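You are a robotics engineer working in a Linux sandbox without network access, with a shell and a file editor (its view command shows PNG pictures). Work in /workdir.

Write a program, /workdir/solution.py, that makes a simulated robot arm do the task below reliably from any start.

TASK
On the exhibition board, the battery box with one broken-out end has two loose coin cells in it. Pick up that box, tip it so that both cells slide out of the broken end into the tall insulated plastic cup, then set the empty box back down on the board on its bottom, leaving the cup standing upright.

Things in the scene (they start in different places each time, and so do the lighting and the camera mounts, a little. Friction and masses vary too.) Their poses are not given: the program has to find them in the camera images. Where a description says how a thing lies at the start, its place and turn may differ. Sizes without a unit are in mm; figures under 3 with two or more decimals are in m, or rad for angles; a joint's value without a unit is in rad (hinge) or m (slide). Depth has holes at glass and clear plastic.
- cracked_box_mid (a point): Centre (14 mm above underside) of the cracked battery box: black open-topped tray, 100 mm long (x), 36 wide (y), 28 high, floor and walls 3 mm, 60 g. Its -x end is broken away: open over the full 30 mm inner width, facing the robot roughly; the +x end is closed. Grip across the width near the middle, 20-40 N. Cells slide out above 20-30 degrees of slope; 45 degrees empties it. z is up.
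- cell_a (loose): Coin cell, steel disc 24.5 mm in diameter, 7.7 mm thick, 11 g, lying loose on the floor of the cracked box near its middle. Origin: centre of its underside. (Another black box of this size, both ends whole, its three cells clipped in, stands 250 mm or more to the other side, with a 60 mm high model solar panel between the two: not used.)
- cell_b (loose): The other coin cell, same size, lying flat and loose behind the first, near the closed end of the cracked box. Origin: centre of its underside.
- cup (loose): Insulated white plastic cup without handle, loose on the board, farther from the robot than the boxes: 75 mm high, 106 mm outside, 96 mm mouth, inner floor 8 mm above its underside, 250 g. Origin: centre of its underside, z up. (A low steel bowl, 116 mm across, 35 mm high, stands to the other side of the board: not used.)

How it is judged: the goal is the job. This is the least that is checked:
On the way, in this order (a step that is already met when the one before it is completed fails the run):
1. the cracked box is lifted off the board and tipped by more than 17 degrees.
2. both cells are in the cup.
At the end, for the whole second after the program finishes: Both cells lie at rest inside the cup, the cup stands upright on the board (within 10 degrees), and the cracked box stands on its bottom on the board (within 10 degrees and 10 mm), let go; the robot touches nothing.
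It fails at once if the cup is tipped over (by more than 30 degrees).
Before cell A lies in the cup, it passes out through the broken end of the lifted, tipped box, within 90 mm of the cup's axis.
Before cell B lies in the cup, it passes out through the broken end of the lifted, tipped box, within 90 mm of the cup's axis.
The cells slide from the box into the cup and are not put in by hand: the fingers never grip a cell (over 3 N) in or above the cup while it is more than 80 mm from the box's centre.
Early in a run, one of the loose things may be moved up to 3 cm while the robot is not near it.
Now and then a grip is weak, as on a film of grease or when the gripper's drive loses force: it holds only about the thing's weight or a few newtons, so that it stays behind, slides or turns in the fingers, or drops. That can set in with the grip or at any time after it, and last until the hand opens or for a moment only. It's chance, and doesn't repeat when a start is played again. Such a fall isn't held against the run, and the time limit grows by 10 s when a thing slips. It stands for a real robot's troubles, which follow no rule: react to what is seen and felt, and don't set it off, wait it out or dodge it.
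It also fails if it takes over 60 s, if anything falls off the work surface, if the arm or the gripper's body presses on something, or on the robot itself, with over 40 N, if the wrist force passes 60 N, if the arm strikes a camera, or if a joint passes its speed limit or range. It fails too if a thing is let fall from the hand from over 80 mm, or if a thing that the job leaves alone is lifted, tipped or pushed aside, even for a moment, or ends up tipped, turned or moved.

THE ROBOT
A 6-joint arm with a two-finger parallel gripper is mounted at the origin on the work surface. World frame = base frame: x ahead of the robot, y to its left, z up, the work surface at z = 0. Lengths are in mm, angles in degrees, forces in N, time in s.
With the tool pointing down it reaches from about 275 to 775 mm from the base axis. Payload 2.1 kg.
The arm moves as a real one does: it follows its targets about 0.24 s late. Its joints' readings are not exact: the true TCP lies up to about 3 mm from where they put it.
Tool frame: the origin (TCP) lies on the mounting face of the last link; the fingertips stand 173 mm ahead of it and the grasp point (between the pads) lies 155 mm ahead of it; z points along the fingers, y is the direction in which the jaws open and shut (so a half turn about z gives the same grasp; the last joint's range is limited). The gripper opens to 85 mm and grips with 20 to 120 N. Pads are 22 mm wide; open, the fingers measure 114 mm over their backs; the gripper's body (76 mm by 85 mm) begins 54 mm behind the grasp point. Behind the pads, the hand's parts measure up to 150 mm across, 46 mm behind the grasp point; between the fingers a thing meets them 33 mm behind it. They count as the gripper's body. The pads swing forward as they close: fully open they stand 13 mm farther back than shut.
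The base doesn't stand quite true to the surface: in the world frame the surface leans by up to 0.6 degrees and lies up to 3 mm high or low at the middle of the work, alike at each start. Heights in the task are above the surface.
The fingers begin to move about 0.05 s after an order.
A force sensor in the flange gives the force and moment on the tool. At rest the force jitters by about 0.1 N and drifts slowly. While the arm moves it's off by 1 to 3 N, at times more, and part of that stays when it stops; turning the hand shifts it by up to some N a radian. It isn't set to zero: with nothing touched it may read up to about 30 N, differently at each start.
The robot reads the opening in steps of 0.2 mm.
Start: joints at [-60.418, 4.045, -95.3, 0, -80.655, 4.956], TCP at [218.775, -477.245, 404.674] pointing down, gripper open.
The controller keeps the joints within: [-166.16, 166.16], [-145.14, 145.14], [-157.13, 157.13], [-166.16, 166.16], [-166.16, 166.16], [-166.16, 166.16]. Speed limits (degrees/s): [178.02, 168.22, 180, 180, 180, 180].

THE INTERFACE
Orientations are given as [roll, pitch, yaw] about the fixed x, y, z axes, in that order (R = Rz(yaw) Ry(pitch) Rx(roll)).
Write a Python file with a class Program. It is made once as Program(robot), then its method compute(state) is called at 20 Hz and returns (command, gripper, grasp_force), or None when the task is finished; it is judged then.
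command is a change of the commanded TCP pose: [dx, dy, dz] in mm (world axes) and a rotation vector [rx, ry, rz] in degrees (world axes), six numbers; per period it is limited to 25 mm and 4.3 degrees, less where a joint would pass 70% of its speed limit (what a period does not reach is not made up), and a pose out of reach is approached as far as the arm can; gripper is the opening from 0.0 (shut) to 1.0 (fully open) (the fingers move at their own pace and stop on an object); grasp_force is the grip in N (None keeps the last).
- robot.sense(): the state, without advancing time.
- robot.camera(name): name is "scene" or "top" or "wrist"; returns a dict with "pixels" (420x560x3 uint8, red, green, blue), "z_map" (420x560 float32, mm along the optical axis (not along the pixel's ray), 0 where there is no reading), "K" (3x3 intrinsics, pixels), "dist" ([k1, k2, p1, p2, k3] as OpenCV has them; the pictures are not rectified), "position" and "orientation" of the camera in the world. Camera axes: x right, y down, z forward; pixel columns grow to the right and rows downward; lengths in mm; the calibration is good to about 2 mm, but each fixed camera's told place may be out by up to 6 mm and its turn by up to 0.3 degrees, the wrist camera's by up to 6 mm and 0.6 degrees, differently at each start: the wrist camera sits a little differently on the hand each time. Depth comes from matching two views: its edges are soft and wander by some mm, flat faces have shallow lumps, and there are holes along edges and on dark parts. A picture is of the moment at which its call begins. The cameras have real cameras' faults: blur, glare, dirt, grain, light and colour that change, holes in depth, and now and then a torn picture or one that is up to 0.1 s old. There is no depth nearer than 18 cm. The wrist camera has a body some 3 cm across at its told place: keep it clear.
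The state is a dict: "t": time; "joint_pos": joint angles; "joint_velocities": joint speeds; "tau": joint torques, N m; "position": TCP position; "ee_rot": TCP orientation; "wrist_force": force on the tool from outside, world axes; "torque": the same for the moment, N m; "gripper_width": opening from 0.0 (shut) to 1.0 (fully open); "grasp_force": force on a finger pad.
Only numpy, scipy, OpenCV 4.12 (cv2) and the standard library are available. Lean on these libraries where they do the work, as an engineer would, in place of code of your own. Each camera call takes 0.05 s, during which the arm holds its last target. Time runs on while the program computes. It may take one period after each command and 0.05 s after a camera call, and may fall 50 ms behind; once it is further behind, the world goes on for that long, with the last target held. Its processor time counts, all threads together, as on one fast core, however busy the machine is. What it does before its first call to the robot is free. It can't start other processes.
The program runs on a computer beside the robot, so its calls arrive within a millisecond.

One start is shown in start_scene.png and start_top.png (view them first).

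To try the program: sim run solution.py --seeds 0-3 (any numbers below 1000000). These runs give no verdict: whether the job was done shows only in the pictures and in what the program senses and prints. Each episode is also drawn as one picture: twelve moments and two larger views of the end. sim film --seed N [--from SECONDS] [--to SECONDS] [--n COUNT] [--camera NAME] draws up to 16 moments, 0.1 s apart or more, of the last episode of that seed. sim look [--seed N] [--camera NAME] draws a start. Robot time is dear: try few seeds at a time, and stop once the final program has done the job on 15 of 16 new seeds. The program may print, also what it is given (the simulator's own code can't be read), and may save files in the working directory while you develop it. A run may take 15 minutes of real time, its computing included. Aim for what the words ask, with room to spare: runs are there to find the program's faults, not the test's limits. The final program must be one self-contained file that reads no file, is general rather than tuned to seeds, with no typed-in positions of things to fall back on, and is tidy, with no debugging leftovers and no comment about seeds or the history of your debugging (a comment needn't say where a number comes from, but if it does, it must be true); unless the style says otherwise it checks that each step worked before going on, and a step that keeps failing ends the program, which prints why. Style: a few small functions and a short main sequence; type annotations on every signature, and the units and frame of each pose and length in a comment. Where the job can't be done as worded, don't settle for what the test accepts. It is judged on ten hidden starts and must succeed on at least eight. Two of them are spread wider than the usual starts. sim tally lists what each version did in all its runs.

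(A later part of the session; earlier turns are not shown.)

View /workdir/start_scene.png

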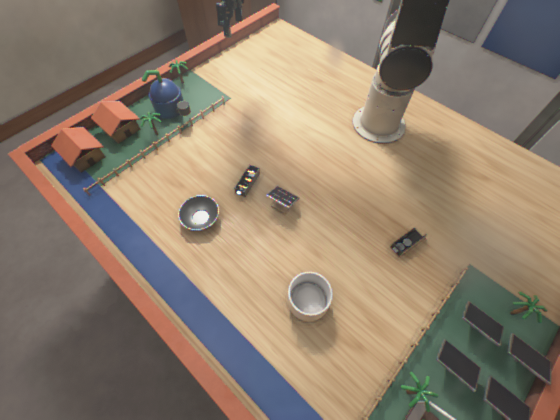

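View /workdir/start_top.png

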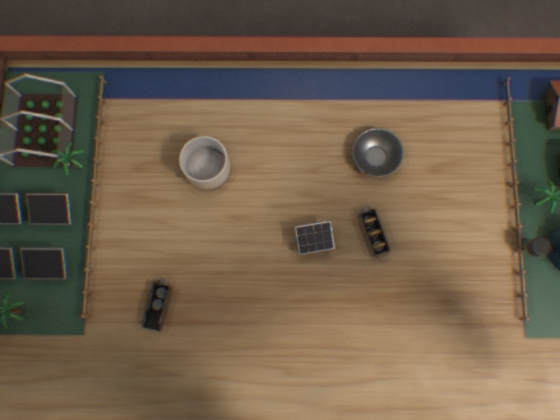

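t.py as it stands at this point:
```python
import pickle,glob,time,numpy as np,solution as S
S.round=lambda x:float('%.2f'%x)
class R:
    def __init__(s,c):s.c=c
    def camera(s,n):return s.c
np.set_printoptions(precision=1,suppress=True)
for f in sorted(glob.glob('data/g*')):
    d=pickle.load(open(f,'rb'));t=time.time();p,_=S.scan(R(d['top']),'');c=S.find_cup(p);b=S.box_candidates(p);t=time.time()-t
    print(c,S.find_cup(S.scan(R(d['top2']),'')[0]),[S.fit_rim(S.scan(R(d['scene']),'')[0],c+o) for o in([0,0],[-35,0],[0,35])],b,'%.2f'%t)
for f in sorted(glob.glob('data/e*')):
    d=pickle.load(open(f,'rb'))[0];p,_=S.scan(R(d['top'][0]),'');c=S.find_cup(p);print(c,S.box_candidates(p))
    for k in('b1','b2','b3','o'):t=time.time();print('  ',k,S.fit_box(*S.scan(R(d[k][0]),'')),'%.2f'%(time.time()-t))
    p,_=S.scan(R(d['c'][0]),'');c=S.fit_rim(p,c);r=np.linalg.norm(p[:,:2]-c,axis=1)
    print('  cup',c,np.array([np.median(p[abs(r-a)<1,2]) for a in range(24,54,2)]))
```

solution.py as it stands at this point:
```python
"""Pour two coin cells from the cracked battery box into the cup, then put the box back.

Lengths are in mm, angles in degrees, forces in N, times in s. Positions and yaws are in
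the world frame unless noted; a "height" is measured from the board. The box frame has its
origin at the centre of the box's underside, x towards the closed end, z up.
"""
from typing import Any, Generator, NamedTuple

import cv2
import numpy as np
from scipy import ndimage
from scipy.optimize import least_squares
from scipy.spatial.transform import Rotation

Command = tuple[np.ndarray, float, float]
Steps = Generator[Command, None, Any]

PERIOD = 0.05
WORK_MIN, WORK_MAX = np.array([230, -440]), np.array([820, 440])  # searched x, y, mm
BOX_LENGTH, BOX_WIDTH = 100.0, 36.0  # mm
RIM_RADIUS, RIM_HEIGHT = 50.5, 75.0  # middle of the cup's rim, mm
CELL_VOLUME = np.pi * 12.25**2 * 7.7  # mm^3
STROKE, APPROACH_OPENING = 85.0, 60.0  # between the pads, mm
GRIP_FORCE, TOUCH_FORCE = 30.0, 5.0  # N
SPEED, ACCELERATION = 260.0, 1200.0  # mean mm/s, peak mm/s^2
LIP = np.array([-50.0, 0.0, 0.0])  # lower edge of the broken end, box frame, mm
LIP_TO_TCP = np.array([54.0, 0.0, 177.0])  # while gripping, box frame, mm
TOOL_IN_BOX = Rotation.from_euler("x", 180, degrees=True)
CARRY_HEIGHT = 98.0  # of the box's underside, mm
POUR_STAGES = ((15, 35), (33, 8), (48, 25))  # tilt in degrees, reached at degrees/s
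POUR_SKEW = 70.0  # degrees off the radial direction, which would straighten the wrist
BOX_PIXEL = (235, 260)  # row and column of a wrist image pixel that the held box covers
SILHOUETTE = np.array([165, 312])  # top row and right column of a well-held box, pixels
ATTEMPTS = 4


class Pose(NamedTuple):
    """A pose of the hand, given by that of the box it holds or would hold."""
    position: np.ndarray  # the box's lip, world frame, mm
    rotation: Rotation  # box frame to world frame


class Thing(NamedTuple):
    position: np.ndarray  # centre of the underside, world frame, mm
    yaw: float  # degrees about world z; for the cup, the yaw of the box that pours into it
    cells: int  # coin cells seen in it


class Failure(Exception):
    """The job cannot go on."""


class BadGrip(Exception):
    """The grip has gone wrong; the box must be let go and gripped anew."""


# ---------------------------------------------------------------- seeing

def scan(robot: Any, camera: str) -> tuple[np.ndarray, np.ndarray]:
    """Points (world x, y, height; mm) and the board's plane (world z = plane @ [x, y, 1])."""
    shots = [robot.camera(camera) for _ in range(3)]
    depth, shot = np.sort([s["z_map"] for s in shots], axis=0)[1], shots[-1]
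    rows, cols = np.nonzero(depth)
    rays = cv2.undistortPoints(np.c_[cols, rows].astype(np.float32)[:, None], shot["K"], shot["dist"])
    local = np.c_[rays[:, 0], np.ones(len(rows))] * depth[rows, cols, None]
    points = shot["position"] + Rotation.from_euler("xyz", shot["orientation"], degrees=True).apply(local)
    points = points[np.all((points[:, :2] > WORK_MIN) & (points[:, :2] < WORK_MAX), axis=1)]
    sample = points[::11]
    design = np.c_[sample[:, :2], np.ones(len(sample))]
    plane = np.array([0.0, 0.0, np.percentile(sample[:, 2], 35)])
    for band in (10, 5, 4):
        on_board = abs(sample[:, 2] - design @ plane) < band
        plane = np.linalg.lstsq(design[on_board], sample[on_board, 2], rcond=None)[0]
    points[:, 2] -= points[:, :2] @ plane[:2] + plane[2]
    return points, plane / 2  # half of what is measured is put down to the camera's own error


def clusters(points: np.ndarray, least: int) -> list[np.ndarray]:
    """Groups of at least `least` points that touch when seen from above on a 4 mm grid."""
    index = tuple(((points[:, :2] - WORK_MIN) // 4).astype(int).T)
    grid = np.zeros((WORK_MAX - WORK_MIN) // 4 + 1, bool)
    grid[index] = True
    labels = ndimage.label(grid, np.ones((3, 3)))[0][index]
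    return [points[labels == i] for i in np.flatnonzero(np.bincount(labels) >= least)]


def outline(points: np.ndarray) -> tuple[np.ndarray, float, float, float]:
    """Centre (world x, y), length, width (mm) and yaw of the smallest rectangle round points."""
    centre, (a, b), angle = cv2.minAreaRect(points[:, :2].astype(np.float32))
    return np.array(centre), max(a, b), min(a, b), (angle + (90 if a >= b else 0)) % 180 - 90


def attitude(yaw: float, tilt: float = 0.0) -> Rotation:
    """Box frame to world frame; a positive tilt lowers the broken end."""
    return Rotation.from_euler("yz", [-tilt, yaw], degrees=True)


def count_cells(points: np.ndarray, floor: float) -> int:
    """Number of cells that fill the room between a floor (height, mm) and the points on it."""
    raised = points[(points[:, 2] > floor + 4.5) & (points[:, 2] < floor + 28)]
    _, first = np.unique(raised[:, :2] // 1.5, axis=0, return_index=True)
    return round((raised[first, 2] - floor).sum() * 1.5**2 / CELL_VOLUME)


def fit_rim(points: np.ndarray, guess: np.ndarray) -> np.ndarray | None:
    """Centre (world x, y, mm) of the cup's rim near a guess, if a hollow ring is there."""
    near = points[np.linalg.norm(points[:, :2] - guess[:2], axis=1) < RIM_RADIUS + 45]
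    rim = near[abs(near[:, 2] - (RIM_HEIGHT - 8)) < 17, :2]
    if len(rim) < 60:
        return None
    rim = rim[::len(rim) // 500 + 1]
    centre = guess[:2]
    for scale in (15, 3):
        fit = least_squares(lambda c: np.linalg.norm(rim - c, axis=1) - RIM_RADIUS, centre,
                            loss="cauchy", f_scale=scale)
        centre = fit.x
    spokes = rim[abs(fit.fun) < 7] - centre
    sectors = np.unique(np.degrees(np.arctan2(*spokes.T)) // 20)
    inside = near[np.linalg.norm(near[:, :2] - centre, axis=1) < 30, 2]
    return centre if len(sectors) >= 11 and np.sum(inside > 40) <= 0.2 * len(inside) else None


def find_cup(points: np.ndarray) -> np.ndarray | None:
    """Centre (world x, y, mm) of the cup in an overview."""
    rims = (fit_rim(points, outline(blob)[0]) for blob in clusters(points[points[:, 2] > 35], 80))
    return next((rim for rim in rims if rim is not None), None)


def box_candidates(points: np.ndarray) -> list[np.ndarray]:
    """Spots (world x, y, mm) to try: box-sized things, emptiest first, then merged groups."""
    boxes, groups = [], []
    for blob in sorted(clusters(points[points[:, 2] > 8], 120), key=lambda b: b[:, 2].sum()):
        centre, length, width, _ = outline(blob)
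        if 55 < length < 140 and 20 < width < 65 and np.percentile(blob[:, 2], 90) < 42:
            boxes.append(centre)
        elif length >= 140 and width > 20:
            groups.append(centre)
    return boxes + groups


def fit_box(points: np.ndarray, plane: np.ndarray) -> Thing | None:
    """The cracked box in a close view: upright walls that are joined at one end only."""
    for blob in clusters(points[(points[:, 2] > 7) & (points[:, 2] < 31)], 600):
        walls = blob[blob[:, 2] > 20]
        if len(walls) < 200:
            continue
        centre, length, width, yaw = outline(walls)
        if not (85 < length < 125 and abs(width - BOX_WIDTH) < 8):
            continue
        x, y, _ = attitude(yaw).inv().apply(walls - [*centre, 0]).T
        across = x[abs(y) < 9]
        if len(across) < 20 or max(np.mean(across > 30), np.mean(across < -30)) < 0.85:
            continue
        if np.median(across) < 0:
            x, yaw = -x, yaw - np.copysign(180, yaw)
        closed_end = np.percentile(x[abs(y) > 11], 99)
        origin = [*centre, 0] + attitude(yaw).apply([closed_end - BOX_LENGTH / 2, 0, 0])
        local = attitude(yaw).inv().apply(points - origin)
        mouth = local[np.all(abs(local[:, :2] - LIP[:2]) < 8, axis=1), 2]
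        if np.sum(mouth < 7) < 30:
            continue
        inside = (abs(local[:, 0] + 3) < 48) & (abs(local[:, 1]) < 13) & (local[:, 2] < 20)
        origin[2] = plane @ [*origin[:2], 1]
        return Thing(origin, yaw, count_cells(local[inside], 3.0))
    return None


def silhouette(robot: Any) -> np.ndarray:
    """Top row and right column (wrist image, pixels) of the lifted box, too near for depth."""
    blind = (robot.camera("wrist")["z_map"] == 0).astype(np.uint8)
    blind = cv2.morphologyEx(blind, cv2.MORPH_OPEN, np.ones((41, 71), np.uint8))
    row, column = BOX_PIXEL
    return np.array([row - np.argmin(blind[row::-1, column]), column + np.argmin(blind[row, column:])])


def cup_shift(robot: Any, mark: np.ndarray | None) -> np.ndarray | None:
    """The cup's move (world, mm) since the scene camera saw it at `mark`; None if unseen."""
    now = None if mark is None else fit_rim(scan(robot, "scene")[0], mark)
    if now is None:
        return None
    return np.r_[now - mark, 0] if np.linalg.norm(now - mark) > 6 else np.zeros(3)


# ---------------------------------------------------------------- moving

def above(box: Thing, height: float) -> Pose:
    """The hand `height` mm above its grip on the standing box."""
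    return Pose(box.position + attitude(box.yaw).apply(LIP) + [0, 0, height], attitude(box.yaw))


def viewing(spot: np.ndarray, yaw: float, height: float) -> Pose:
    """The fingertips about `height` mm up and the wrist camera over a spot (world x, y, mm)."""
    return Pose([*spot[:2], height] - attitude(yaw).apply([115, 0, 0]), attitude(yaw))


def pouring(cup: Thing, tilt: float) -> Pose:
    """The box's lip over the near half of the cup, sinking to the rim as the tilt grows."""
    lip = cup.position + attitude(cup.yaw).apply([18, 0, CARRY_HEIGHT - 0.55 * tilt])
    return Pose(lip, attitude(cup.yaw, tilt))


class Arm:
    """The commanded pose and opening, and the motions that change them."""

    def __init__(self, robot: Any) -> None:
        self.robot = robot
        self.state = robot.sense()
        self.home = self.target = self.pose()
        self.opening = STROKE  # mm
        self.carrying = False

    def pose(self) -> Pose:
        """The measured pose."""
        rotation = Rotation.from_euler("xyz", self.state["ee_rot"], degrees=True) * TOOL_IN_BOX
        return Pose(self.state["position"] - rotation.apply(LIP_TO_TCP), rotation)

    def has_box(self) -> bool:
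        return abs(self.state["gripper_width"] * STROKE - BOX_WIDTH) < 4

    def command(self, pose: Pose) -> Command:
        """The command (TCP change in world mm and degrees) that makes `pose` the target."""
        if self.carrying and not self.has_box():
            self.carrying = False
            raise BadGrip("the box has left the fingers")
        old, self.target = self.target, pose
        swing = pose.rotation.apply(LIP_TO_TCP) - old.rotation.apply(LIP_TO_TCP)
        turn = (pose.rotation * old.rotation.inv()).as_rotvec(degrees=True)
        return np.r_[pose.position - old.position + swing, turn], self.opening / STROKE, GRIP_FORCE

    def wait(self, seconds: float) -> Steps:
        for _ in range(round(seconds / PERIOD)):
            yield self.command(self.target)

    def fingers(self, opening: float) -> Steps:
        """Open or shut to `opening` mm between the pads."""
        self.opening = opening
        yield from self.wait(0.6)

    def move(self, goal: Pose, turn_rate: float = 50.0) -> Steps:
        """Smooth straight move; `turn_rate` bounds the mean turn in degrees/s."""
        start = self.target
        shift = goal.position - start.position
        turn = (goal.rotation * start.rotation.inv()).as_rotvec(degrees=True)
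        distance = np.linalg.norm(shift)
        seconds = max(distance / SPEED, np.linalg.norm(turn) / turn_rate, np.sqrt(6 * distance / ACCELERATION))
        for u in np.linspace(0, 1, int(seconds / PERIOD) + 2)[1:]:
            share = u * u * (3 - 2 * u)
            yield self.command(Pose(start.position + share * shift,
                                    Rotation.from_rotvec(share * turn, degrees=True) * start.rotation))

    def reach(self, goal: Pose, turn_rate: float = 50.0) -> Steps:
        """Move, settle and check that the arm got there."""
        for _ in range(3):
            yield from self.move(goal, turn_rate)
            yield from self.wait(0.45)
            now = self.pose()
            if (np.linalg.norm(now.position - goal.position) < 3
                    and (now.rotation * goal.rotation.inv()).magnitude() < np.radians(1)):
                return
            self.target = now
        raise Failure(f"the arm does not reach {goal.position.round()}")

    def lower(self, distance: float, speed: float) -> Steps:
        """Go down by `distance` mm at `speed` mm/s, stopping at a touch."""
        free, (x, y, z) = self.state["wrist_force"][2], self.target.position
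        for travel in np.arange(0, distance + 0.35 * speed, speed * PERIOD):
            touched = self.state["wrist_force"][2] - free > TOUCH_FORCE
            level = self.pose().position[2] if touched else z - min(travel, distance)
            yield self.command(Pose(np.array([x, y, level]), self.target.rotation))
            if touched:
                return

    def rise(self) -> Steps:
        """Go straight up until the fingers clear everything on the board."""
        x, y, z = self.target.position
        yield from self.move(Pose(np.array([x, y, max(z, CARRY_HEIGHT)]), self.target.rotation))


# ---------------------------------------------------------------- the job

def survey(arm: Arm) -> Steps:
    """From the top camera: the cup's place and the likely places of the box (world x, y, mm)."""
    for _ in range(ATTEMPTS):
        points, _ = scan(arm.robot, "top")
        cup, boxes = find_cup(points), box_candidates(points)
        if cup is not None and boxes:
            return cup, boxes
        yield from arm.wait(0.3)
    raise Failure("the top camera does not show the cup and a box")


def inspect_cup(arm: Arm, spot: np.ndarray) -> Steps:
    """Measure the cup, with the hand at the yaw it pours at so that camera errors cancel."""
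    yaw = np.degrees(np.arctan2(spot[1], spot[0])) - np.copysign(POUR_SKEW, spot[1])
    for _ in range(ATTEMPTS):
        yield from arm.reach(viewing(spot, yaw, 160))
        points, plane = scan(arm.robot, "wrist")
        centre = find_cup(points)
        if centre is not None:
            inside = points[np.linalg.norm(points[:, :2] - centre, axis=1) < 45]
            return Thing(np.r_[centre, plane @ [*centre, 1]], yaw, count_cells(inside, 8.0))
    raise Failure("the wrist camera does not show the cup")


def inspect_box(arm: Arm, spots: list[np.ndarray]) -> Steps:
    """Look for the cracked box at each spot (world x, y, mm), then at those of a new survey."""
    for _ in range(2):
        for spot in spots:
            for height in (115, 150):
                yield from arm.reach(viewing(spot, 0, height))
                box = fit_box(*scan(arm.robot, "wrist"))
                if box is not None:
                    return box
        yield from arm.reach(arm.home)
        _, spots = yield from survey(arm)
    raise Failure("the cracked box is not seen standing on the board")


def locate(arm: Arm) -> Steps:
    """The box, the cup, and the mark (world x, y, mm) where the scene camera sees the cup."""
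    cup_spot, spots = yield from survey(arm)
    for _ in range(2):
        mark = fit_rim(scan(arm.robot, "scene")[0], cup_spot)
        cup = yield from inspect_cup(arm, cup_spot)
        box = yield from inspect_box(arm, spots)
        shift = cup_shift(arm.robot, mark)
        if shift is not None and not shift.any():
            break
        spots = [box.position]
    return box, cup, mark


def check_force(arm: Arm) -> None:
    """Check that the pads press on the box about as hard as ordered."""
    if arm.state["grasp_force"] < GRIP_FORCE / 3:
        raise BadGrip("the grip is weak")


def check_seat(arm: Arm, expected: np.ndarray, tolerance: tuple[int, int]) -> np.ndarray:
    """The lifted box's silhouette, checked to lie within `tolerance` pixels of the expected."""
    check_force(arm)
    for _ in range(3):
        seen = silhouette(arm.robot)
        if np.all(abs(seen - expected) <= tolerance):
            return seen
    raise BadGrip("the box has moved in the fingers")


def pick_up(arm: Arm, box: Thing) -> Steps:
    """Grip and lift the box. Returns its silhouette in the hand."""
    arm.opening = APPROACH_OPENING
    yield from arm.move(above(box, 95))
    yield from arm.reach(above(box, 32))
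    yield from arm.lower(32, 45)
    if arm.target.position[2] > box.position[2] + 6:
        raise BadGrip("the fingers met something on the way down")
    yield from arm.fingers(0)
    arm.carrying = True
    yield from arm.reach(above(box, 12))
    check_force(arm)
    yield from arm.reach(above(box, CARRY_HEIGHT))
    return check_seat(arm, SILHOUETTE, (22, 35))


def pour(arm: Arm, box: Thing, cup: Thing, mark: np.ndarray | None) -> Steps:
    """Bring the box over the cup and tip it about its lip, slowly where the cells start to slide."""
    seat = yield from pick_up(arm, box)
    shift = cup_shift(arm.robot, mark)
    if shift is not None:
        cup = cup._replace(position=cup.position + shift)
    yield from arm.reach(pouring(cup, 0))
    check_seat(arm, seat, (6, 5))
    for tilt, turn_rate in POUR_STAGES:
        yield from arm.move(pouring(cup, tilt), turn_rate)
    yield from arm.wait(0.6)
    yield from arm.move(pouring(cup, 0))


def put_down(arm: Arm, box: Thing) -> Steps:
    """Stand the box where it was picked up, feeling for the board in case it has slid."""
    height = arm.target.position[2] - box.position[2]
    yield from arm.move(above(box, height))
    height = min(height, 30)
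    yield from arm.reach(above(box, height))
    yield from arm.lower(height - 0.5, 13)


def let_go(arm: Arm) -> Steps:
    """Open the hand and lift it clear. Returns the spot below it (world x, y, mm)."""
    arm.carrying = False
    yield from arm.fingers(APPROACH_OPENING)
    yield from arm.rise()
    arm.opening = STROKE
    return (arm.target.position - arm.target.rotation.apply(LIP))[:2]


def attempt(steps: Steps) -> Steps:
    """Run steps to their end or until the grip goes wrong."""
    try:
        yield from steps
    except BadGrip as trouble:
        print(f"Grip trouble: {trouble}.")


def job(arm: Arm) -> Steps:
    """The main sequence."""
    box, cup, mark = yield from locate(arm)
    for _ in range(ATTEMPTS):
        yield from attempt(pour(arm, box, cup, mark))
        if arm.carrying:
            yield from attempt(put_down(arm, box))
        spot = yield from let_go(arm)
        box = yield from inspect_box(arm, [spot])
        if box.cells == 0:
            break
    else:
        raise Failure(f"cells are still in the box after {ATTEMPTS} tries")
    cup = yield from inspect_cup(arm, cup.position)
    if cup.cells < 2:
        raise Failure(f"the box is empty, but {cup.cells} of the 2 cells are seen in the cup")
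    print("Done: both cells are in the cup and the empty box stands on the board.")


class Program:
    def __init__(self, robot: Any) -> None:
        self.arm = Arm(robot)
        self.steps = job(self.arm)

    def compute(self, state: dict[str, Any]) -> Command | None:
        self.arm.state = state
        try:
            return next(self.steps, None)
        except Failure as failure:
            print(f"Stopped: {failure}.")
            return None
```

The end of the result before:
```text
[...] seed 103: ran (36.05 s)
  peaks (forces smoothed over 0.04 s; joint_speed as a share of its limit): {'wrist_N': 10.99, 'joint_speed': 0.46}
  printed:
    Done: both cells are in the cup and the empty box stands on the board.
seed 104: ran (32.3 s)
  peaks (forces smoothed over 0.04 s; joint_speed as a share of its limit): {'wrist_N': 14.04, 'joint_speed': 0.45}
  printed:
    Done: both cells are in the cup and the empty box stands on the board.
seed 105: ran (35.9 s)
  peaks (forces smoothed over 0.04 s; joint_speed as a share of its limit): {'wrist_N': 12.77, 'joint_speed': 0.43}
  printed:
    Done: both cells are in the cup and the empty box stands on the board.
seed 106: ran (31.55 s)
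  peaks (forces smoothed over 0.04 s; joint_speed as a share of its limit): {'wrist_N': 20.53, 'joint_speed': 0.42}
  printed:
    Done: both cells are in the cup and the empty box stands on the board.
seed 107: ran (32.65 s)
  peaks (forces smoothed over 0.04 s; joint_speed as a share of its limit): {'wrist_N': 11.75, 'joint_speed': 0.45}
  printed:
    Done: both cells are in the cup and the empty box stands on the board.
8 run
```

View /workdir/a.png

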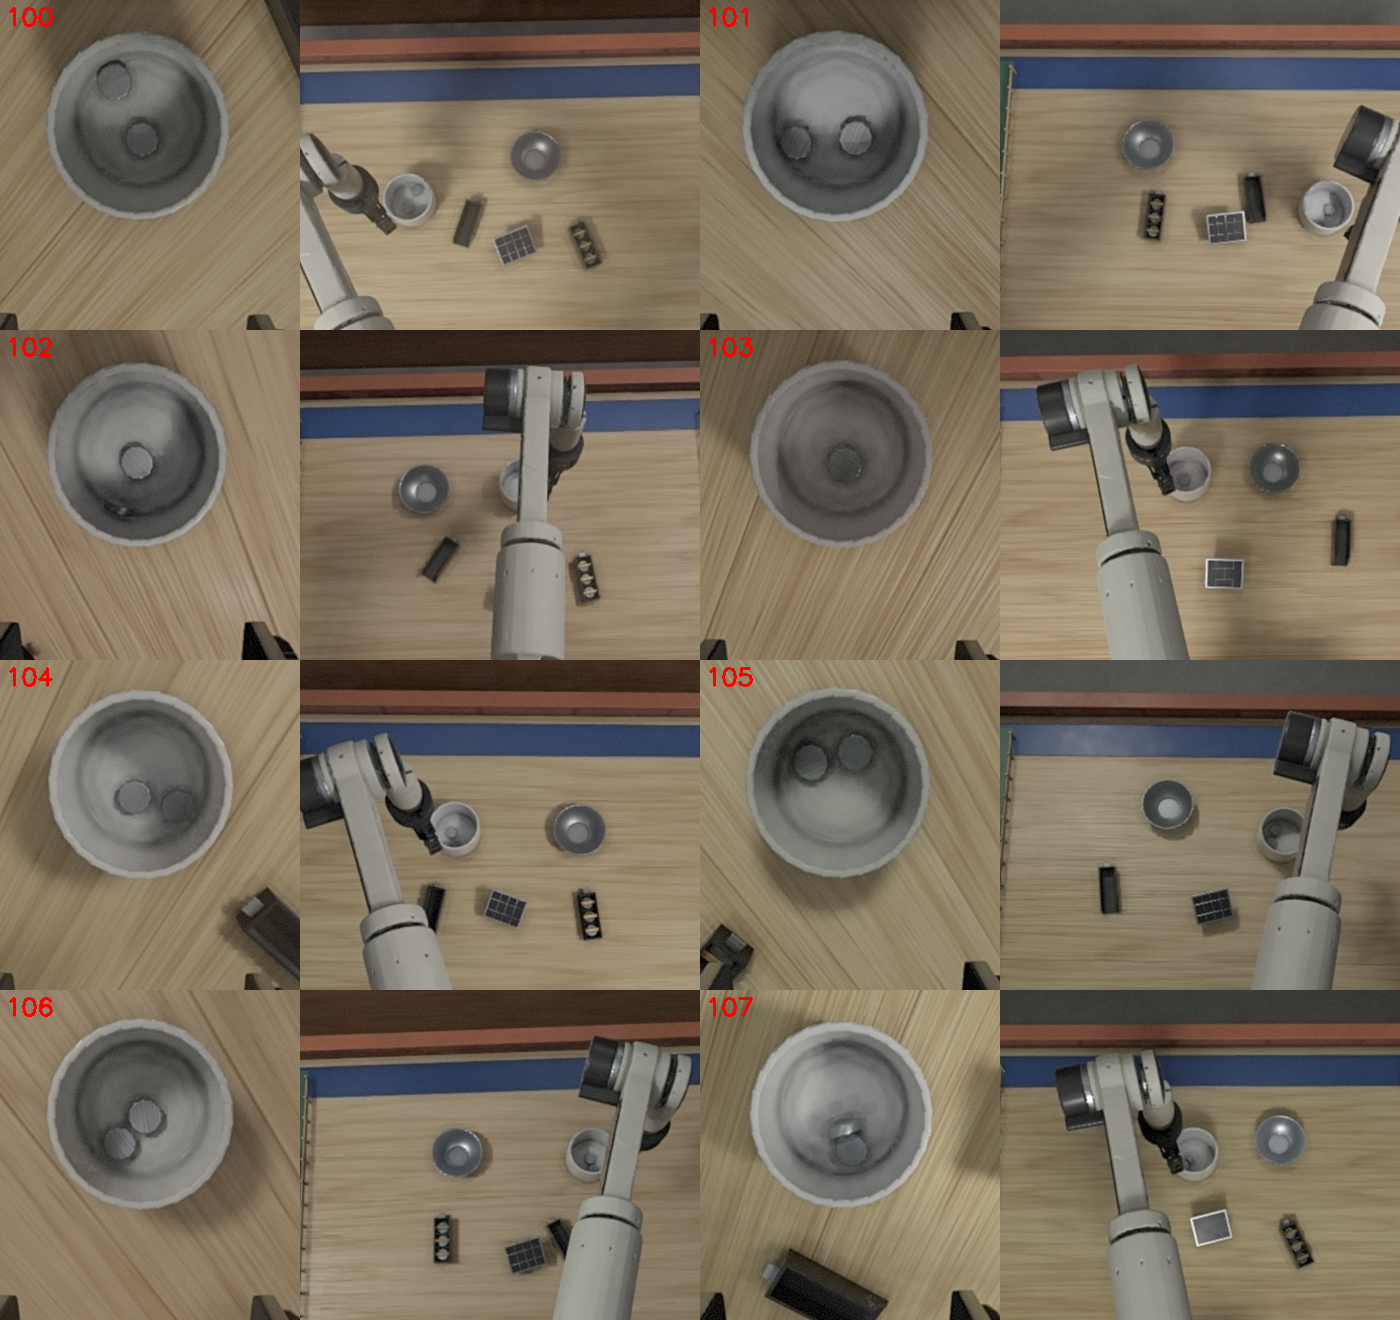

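```bash
cd /workdir; cp $(sim film --seed 106 --from 10.5 --to 15 --n 16 --camera wrist | cut -d' ' -f2) f1.png; cp $(sim film --seed 106 --from 0 --to 31.5 --n 2 --camera top| cut -d' ' -f2) f2.png; cp $(sim film --seed 101 --from 0 --to 35 --n 2 --camera top| cut -d' ' -f2) f3.png; cp $(sim film --seed 103 --from 35.2 --to 36.05 --n 4 --camera wrist| cut -d' ' -f2) f4.png; python3 -c "
import cv2,numpy as np
I=[cv2.imread('f%d.png'%i) for i in(2,3,4)];print([i.shape for i in I]);w=max(i.shape[1] for i in I)
cv2.imwrite('b.png',np.vstack([np.pad(i,((0,0),(0,w-i.shape[1]),(0,0))) for i in I]))"
```

View /workdir/f1.png

View /workdir/b.png

```text
[(450, 1200, 3), (450, 1200, 3), (900, 1200, 3)]
```

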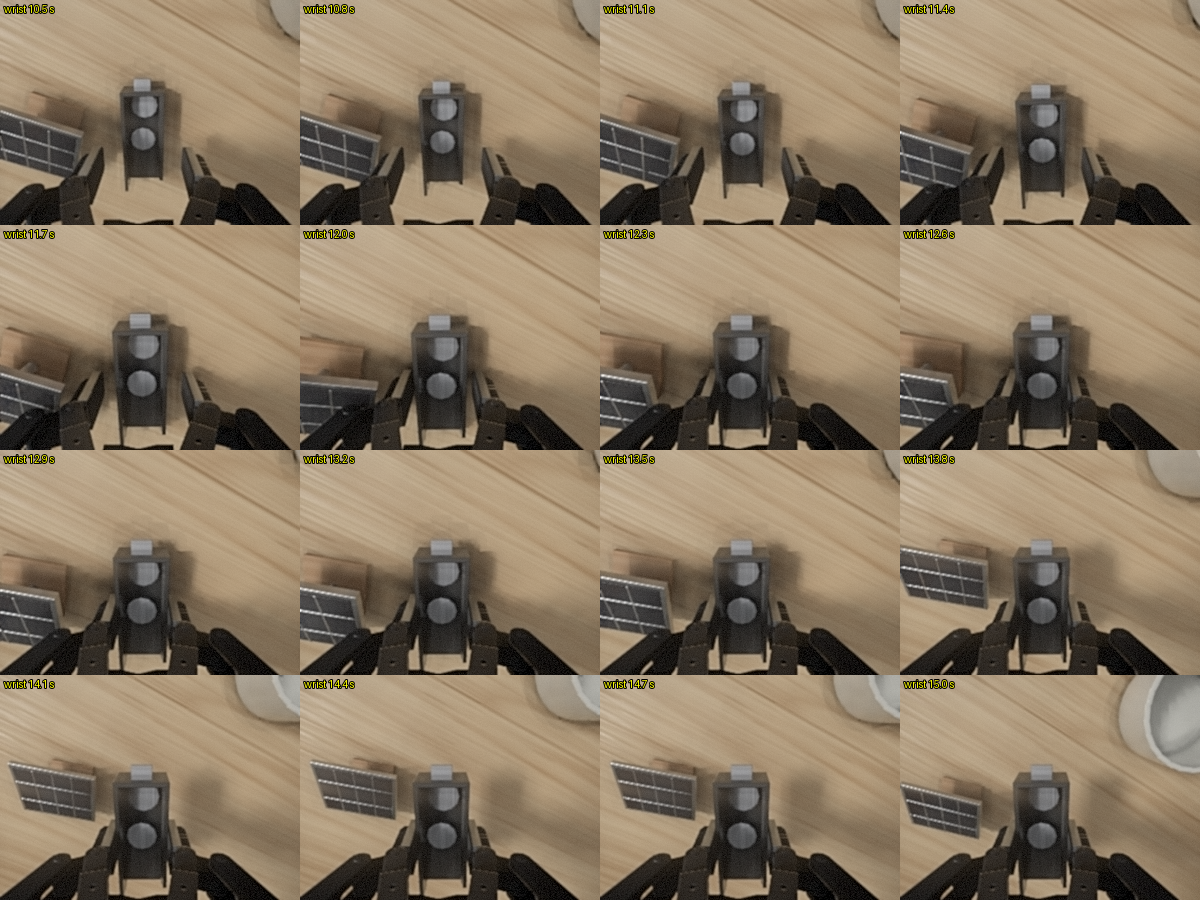

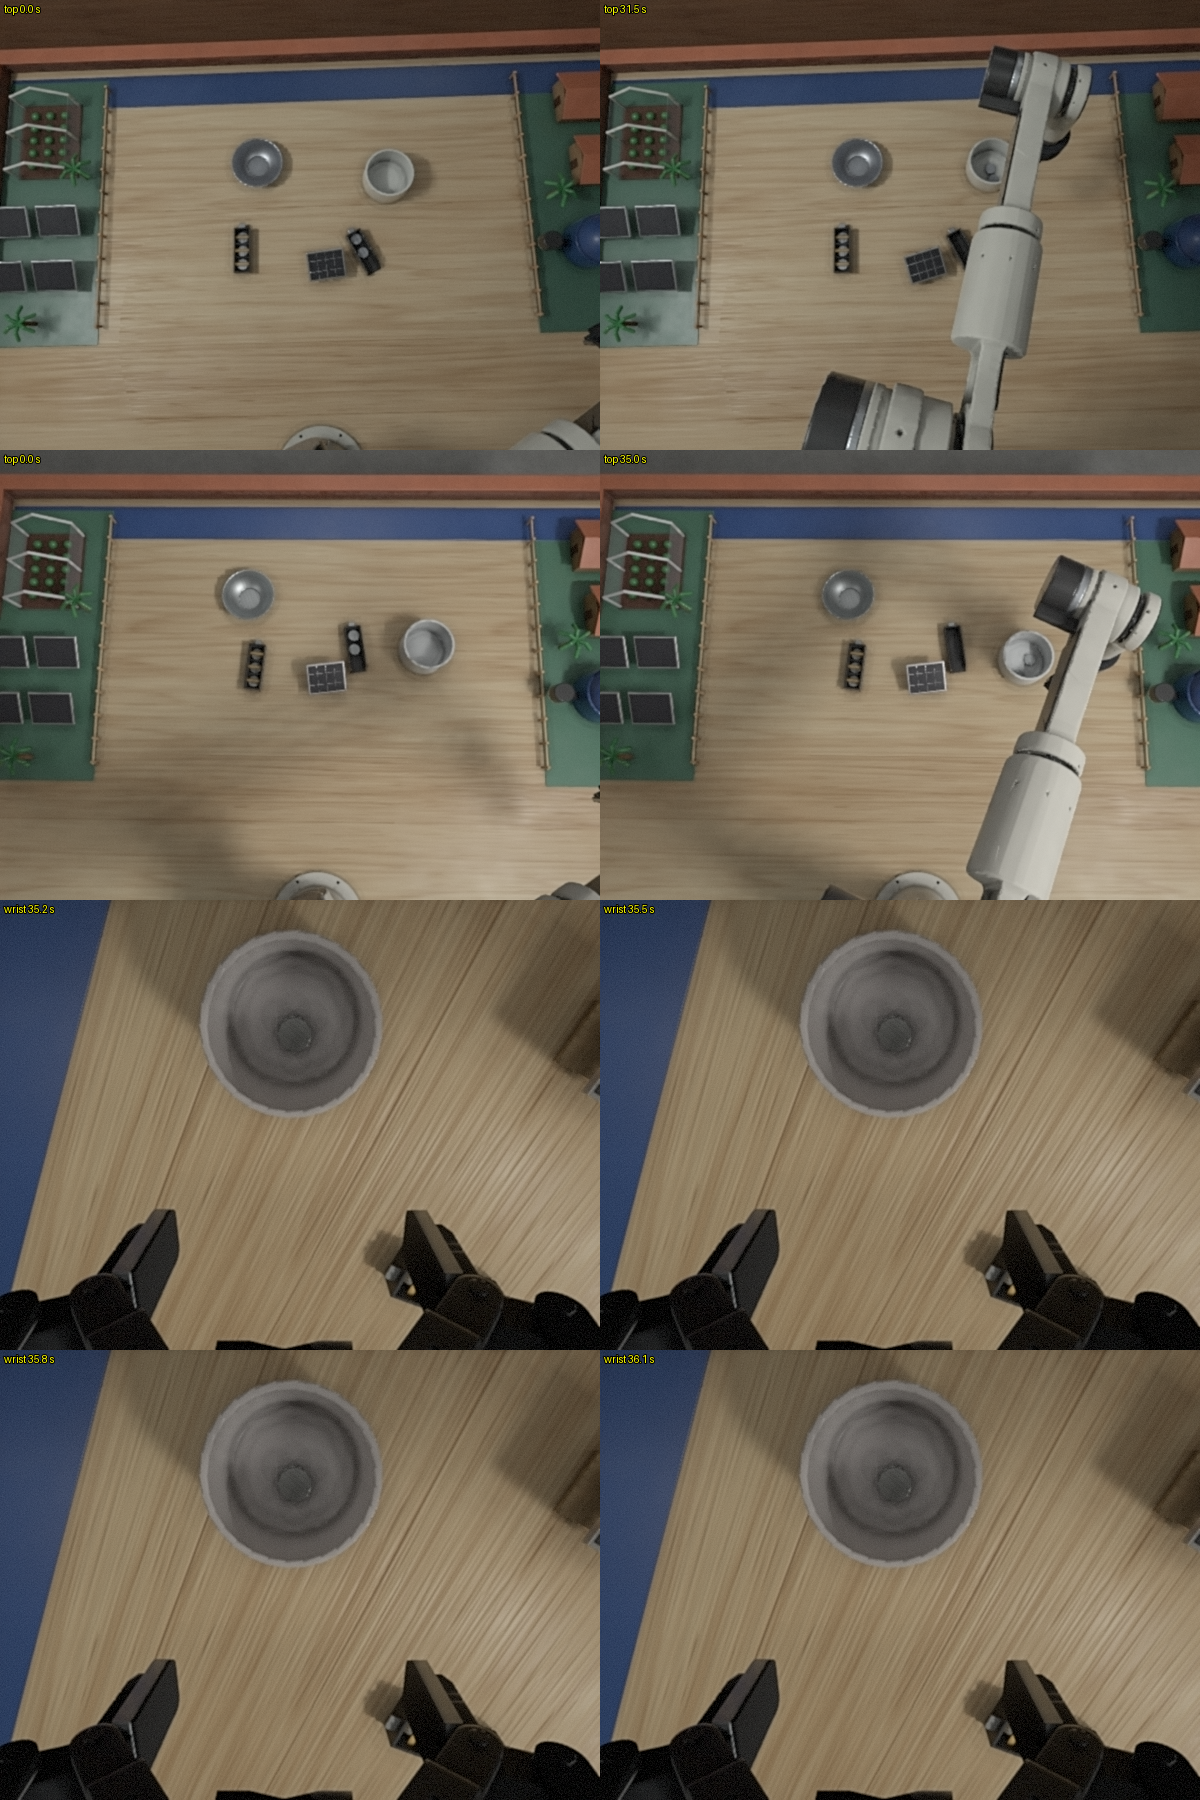

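```bash
cd /workdir; python3 - <<'E'
s=open('solution.py').read()
def rep(a,b):
    global s
    assert a in s,a
    s=s.replace(a,b)
rep("PERIOD = 0.05\n","PERIOD = 0.05  # s\n")
rep("# searched x, y, mm","# searched world x, y, mm")
rep("STROKE, APPROACH_OPENING = 85.0, 60.0","STROKE, RELEASE_OPENING = 85.0, 48.0")
rep("# while gripping, box frame, mm\n","""# in the central grip, box frame, mm
HAND_PARTS = ((12, 15, 5), (20, 15, 42), (14, 33, 49), (38, 17, 76))
# Finger, inner link, knuckle and body in the central grip: half length along the box,
# reach beyond the pad's face and height of the underside, mm.
""")
a=s.index("HAND_PARTS = ");b=s.index("TOOL_IN_BOX =");L=s[a:b].splitlines(True);s=s[:a]+L[1]+L[2]+L[0]+s[b:]
rep("BOX_PIXEL = (235, 260)","BOX_PIXEL = (255, 260)")
rep("# top row and right column of a well-held box, pixels\n","# the box's top row and right column in the central grip\nROWS_PER_MM = 3.0  # shift of that top row as the grip moves along the box\n")
rep('''    cells: int  # coin cells seen in it
''','''    cells: int  # coin cells seen in it
    neighbours: np.ndarray = np.empty((0, 3))  # points of things around the box, box frame, mm
''')
rep('''        return Thing(origin, yaw, count_cells(local[inside], 3.0))
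''','''        beside = np.any(abs(local[:, :2]) > [64, 23], axis=1) & np.all(abs(local[:, :2]) < 90, axis=1)
        return Thing(origin, yaw, count_cells(local[inside], 3.0), local[beside & (local[:, 2] > 5)])
''')
rep('''def above(box''','''def clearance(points: np.ndarray, offset: np.ndarray, opening: float) -> float:
    """Gap (mm) between points and the hand, `offset` from the central grip (box frame, mm)."""
    x, y, z = (points - offset - [LIP[0] + LIP_TO_TCP[0], 0, 0]).T
    gaps = np.min([np.max([abs(x) - half, abs(y) - opening / 2 - reach, underside - z], axis=0)
                   for half, reach, underside in HAND_PARTS], axis=0)
    return np.sort(gaps)[5] if len(gaps) > 5 else np.inf  # the nearest few may be stray readings


def choose_grip(box: Thing) -> tuple[np.ndarray, float]:
    """Offset from the central grip (box frame, mm) and opening (mm) that clear the neighbours."""
    options = []
    for along, up, opening in product(range(-20, 21, 5), (0, 4, 8), (60, 52)):
        offset = np.array([along, 0.0, up])
        gap = clearance(box.neighbours, offset, opening)
        merit = min(gap, 12) - 0.1 * abs(along) - 0.4 * up + 0.2 * opening
        options.append((merit, gap, offset, opening))
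    _, gap, offset, opening = max(options, key=lambda option: option[0])
    if gap < -2:
        raise Failure("there is no room for the fingers beside the box")
    return offset, opening


def above(box''')
rep("from typing","from itertools import product\nfrom typing")
rep('''        self.home = self''','''        self.lip_to_tcp = LIP_TO_TCP  # box frame, mm
        self.home = self''')
rep("rotation.apply(LIP_TO_TCP)","rotation.apply(self.lip_to_tcp)")
rep('''    def has_box(''','''    def set_grip(self, offset: np.ndarray) -> None:
        """Refer poses to a grip `offset` from the central one (box frame, mm), without moving."""
        position, rotation = self.target
        self.target = Pose(position + rotation.apply(self.lip_to_tcp - LIP_TO_TCP - offset), rotation)
        self.lip_to_tcp = LIP_TO_TCP + offset

    def has_box(''')
rep("    arm.opening = APPROACH_OPENING\n","    offset, arm.opening = choose_grip(box)\n    arm.set_grip(offset)\n")
rep('''    yield from arm.move(above(box, 95))
''','''    yield from arm.move(above(box, CARRY_HEIGHT))
''')
rep("arm, SILHOUETTE, (22","arm, SILHOUETTE + [ROWS_PER_MM * offset[0], 0], (22")
rep('''arm.fingers(APPROACH_OPENING)
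    yield from arm.rise()
''','''arm.fingers(min(RELEASE_OPENING, STROKE))
    yield from arm.rise()
    arm.set_grip(np.zeros(3))
'''.replace("min(RELEASE_OPENING, STROKE)","RELEASE_OPENING"))
rep("(115, 150)","(145, 175)")
rep("def reach(self, goal: Pose, turn_rate: float = 50.0)","def reach(self, goal: Pose)");rep("self.move(goal, turn_rate)","self.move(goal)")
rep("of the cup in an overview.","of the cup, wherever it is among the points.")
open('solution.py','w').write(s)
E
cat >> tail.py <<'E'
_cg=choose_grip
def choose_grip(b):
    r=_cg(b);print('grip',r,'gap',round(float(clearance(b.neighbours,*r)),1),'central',round(float(clearance(b.neighbours,np.zeros(3),60)),1));np.save('/workdir/data/n%d'%abs(b.position[0]),b.neighbours);return r
E
cat > diff.py <<'E'
import sys,cv2,subprocess,numpy as np
T=[]
for n in sys.argv[1:]:
    r=[]
    for cam,sl in(('top',np.s_[90:350,130:480]),('scene',np.s_[130:390,130:480])):
        f=subprocess.check_output(['sim','film','--seed',n,'--n','2','--camera',cam],text=True).split()[-1];im=cv2.imread(f)
        a,b=im[:,:600][sl],im[:,600:][sl];r+=[a.copy()]*(cam=='top')+[cv2.convertScaleAbs(cv2.absdiff(a,b),alpha=3)]
    t=np.hstack(r);cv2.putText(t,n,(5,25),0,.8,(0,0,255),2);T.append(t)
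T+=[T[0]*0]*(len(T)%2)
cv2.imwrite('b.png',np.vstack([np.hstack(T[i:i+2]) for i in range(0,len(T),2)]))
E
cat solution.py tail.py > dev.py; for n in 106 101 11; do sim run dev.py --seeds $n | grep -v drawn; done; python3 diff.py 106 101 11;  cp $(sim film --seed 106 --from 10.5 --to 14.5 --n 9 --camera wrist | cut -d' ' -f2) f1.png
```

View /workdir/b.png

View /workdir/f1.png

```text
seed 106: ran (31.7 s)
  peaks (forces smoothed over 0.04 s; joint_speed as a share of its limit): {'wrist_N': 14.71, 'joint_speed': 0.42}
  printed:
    grip (array([-20.,   0.,   4.]), 60) gap 4.1 central -5.0
    Done: both cells are in the cup and the empty box stands on the board.
    /workdir/data/s1799218051011844189.pkl
    find_cup@0.0=[ 620.1 -169.1] find_cup@3.2=[ 643.9 -174. ] fit_box@5.0=(([ 453.9, -107.9,    0.2]), 27, 2) cup_shift@5.0=[25.5 -8.   0. ] find_cup@7.0=[ 643.7 -174. ] fit_box@8.8=(([ 453.9, -107.7,    0.2]), 27, 2) cup_shift@8.8=[0. 0. 0.] e@14.3=[104 317] cup_shift@14.3=[0. 0. 0.] e@16.1=[104 317] fit_box@28.4=(([ 454. , -108.3,    0.4]), 27, 0) find_cup@30.2=[ 645.4 -174.5]
    Fpk [(12.1, 18)] weak [] 0
1 run
seed 101: ran (34.2 s)
  peaks (forces smoothed over 0.04 s; joint_speed as a share of its limit): {'wrist_N': 13.09, 'joint_speed': 0.47}
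  printed:
    grip (array([0., 0., 0.]), 60) gap 20.2 central 20.2
    Done: both cells are in the cup and the empty box stands on the board.
    /workdir/data/s1799218079414396312.pkl
    find_cup@0.0=[ 562.5 -228. ] find_cup@3.0=[ 558.1 -229.1] fit_box@5.5=None fit_box@6.5=None fit_box@8.1=(([ 534.4, -223.3,    0.9]), -165, 3) cup_shift@8.1=[-23.8   2.9   0. ] find_cup@10.2=[ 535.  -227.9] fit_box@11.8=(([553.4, -79.2,   0.7]), 7, 1) cup_shift@11.8=None e@17.6=[159 316] cup_shift@17.6=[0. 0. 0.] e@19.1=[159 316] fit_box@31.1=(([554.7, -78.8,   0.7]), 8, 0) find_cup@32.8=[ 534.3 -227.7]
    Fpk [(15.4, 20)] weak [] 0
1 run
seed 11: ran (36.4 s)
  peaks (forces smoothed over 0.04 s; joint_speed as a share of its limit): {'wrist_N': 14.04, 'joint_speed': 0.53}
  printed:
    grip (array([0., 0., 0.]), 60) gap inf central inf
    Done: both cells are in the cup and the empty box stands on the board.
    /workdir/data/s1799218106816128554.pkl
    find_cup@0.0=[576.7 -40.5] find_cup@3.4=[574.4 -21.4] fit_box@6.0=(([332.2, 280.7,  -2.6]), -8, 2) cup_shift@6.0=[-8.3 26.7  0. ] find_cup@9.0=[574.4 -21.5] fit_box@11.7=(([332. , 280.8,  -2.6]), -8, 2) cup_shift@11.7=[0. 0. 0.] e@17.2=[163 319] cup_shift@17.2=[0. 0. 0.] e@19.5=[163 319] fit_box@32.4=(([331.7, 276.7,  -2.5]), -8, 0) find_cup@35.0=[574.3 -20.3]
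    Fpk [(15.0, 18)] weak [] 0
1 run
```

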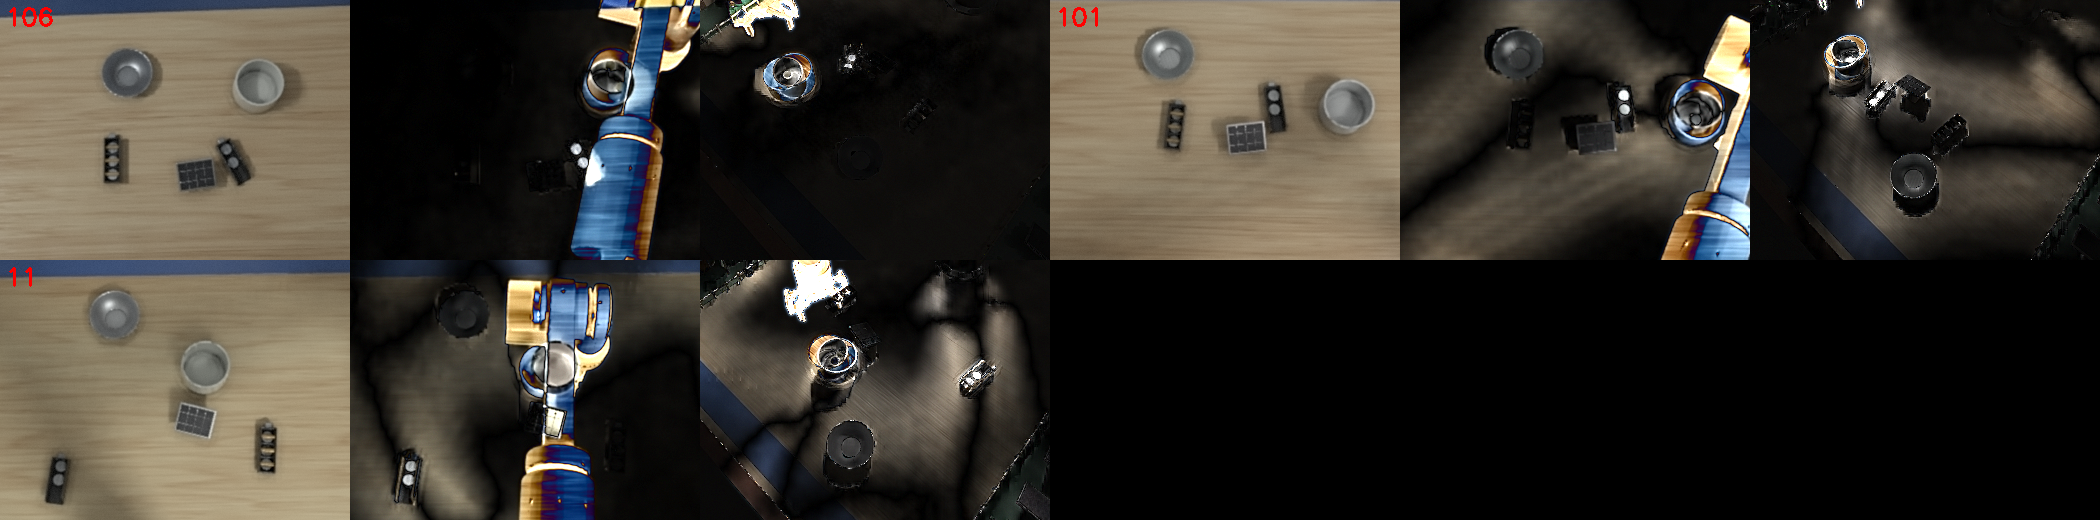

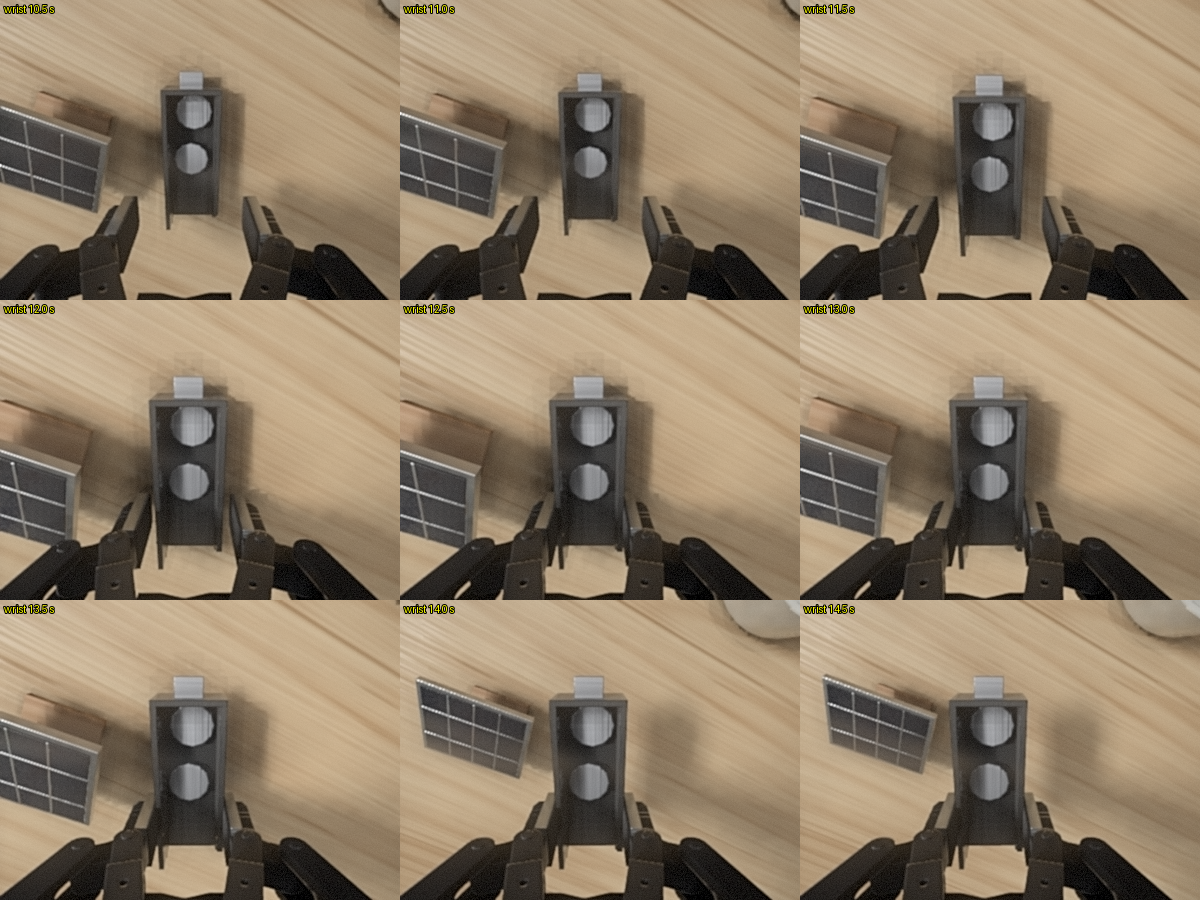

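```bash
cd /workdir; python3 - <<'E'
s=open('solution.py').read()
def sub(name,new):
    global s
    i=s.index('def '+name+'(');j=s.index('\n\n\n',i);s=s[:i]+new.strip('\n')+s[j:]
def rep(a,b):
    global s
    assert a in s,a
    s=s.replace(a,b)
sub('fit_box','''
def fit_walls(walls: np.ndarray) -> tuple[np.ndarray, float] | None:
    """Origin (world x, y, 0; mm) and yaw of two straight walls joined at one end only."""
    if len(walls) < 200:
        return None
    centre, length, width, yaw = outline(walls)
    x, y, _ = attitude(yaw).inv().apply(walls - [*centre, 0]).T
    across = x[abs(y) < 9]
    shorter_side = min(4 * len(np.unique(x[side * y > 12] // 4)) for side in (1, -1))
    if not (85 < length < 125 and abs(width - BOX_WIDTH) < 8 and shorter_side > 65
            and len(across) > 20 and max(np.mean(across > 30), np.mean(across < -30)) > 0.85):
        return None
    if np.median(across) < 0:
        x, yaw = -x, yaw - np.copysign(180, yaw)
    closed_end = np.percentile(x[abs(y) > 11], 99)
    return [*centre, 0] + attitude(yaw).apply([closed_end - BOX_LENGTH / 2, 0, 0]), yaw


def fit_box(points: np.ndarray, plane: np.ndarray) -> Thing | None:
    """The cracked box in a close view, if it stands upright and its open end is seen."""
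    for blob in clusters(points[(points[:, 2] > 7) & (points[:, 2] < 31)], 600):
        fit = fit_walls(blob[blob[:, 2] > 20])
        if fit is None:
            continue
        origin, yaw = fit
        local = attitude(yaw).inv().apply(points - origin)
        x, y, z = local.T
        open_end = (abs(x - LIP[0]) < 8) & (abs(y) < 8) & (z < 7)
        too_tall = (abs(x) < 35) & (abs(y) < 20) & (z > 38)
        if open_end.sum() < 30 or too_tall.sum() > 50:
            continue
        inside = (abs(x + 3) < 48) & (abs(y) < 13) & (z < 20)
        beside = ((abs(x) > 64) | (abs(y) > 23)) & (np.hypot(x, y) < 110) & (z > 5)
        origin[2] = plane @ [*origin[:2], 1]
        return Thing(origin, yaw, count_cells(local[inside], 3.0), local[beside])
    return None
''')
sub('inspect_box','''
def look_for_box(arm: Arm, spot: np.ndarray) -> Steps:
    """The cracked box near a spot (world x, y, mm), measured from right above it, or None."""
    for height in (145, 175):
        yield from arm.reach(viewing(spot, 0, height))
        box = fit_box(*scan(arm.robot, "wrist"))
        if box is not None and np.linalg.norm(box.position[:2] - spot[:2]) > 35:
            spot = box.position
            yield from arm.reach(viewing(spot, 0, 145))
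            box = fit_box(*scan(arm.robot, "wrist"))
        if box is not None:
            return box
    return None


def inspect_box(arm: Arm, spots: list[np.ndarray]) -> Steps:
    """Look for the cracked box at each spot (world x, y, mm), then at those of a new survey."""
    for survey_again in (False, True):
        if survey_again:
            yield from arm.reach(arm.home)
            _, spots = yield from survey(arm)
        for spot in spots:
            box = yield from look_for_box(arm, spot)
            if box is not None:
                return box
    raise Failure("the cracked box is not seen standing on the board")
''')
rep("merit = min(gap, 12) -","merit = min(gap, 7) + min(gap, 12) -")
open('solution.py','w').write(s)
E
python3 t.py | grep -c Thing;  python3 t.py | grep -c "o None"; python3 - <<'E'
import solution as S,pickle,glob
class R:
    def __init__(s,c):s.c=iter(c)
    def camera(s,n):return next(s.c)[2]
o=[]
for f in sorted(glob.glob('/workdir/data/s*')):
    im=pickle.load(open(f,'rb'))[0];b=S.fit_box(*S.scan(R(im[:3]),''));o.append(b and b.cells)
print(o)
E
cat solution.py tail.py > dev.py; for n in 106 101; do sim run dev.py --seeds $n | grep -v drawn; done
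```

```text
11
4
[0, 0, 0, 0, 0, 0, 0, 0, 0, 0, 0, 0, 0, 0, None, 0, 0, 0, None, 0, 0, 0, 0]
seed 106: ran (31.7 s, 0.05 s of it while the program computed)
  peaks (forces smoothed over 0.04 s; joint_speed as a share of its limit): {'wrist_N': 14.66, 'joint_speed': 0.42}
  printed:
    grip (array([-20.,   0.,   8.]), 52) gap 6.8 central -5.0
    Done: both cells are in the cup and the empty box stands on the board.
    /workdir/data/s1799218154205731100.pkl
    find_cup@0.0=[ 620.1 -169.1] find_cup@3.2=[ 643.9 -174. ] fit_box@5.0=(([ 453.9, -107.9,    0.2]), 27, 2) cup_shift@5.0=[25.5 -8.   0. ] find_cup@7.0=[ 643.7 -174. ] fit_box@8.8=(([ 453.9, -107.7,    0.2]), 27, 2) cup_shift@8.8=[0. 0. 0.] e@14.3=[104 315] cup_shift@14.3=[0. 0. 0.] e@16.1=[104 315] fit_box@28.4=(([ 454. , -108.3,    0.4]), 27, 0) find_cup@30.2=[ 645.1 -174.2]
    Fpk [(12.1, 17)] weak [] 0
1 run
seed 101: ran (36.05 s)
  peaks (forces smoothed over 0.04 s; joint_speed as a share of its limit): {'wrist_N': 13.5, 'joint_speed': 0.47}
  printed:
    grip (array([0., 0., 0.]), 60) gap 12.0 central 12.0
    Done: both cells are in the cup and the empty box stands on the board.
    /workdir/data/s1799218180142651108.pkl
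    find_cup@0.0=[ 562.5 -228. ] find_cup@3.0=[ 558.1 -229.1] fit_box@5.5=None fit_box@6.5=None fit_box@8.1=None fit_box@9.1=(([555. , -79.7,   0.6]), 8, 2) fit_box@10.2=(([555.2, -79.7,   0.5]), 8, 2) cup_shift@10.2=[-23.2   2.5   0. ] find_cup@12.2=[ 534.9 -227.5] fit_box@13.9=(([554.9, -79.5,   0.6]), 8, 2) cup_shift@13.9=[0. 0. 0.] e@19.4=[163 316] cup_shift@19.4=[0. 0. 0.] e@20.9=[163 316] fit_box@32.9=(([554.8, -79. ,   0.7]), 9, 0) find_cup@34.6=[ 534.1 -227.6]
    Fpk [(17.2, 19)] weak [] 0
1 run
```

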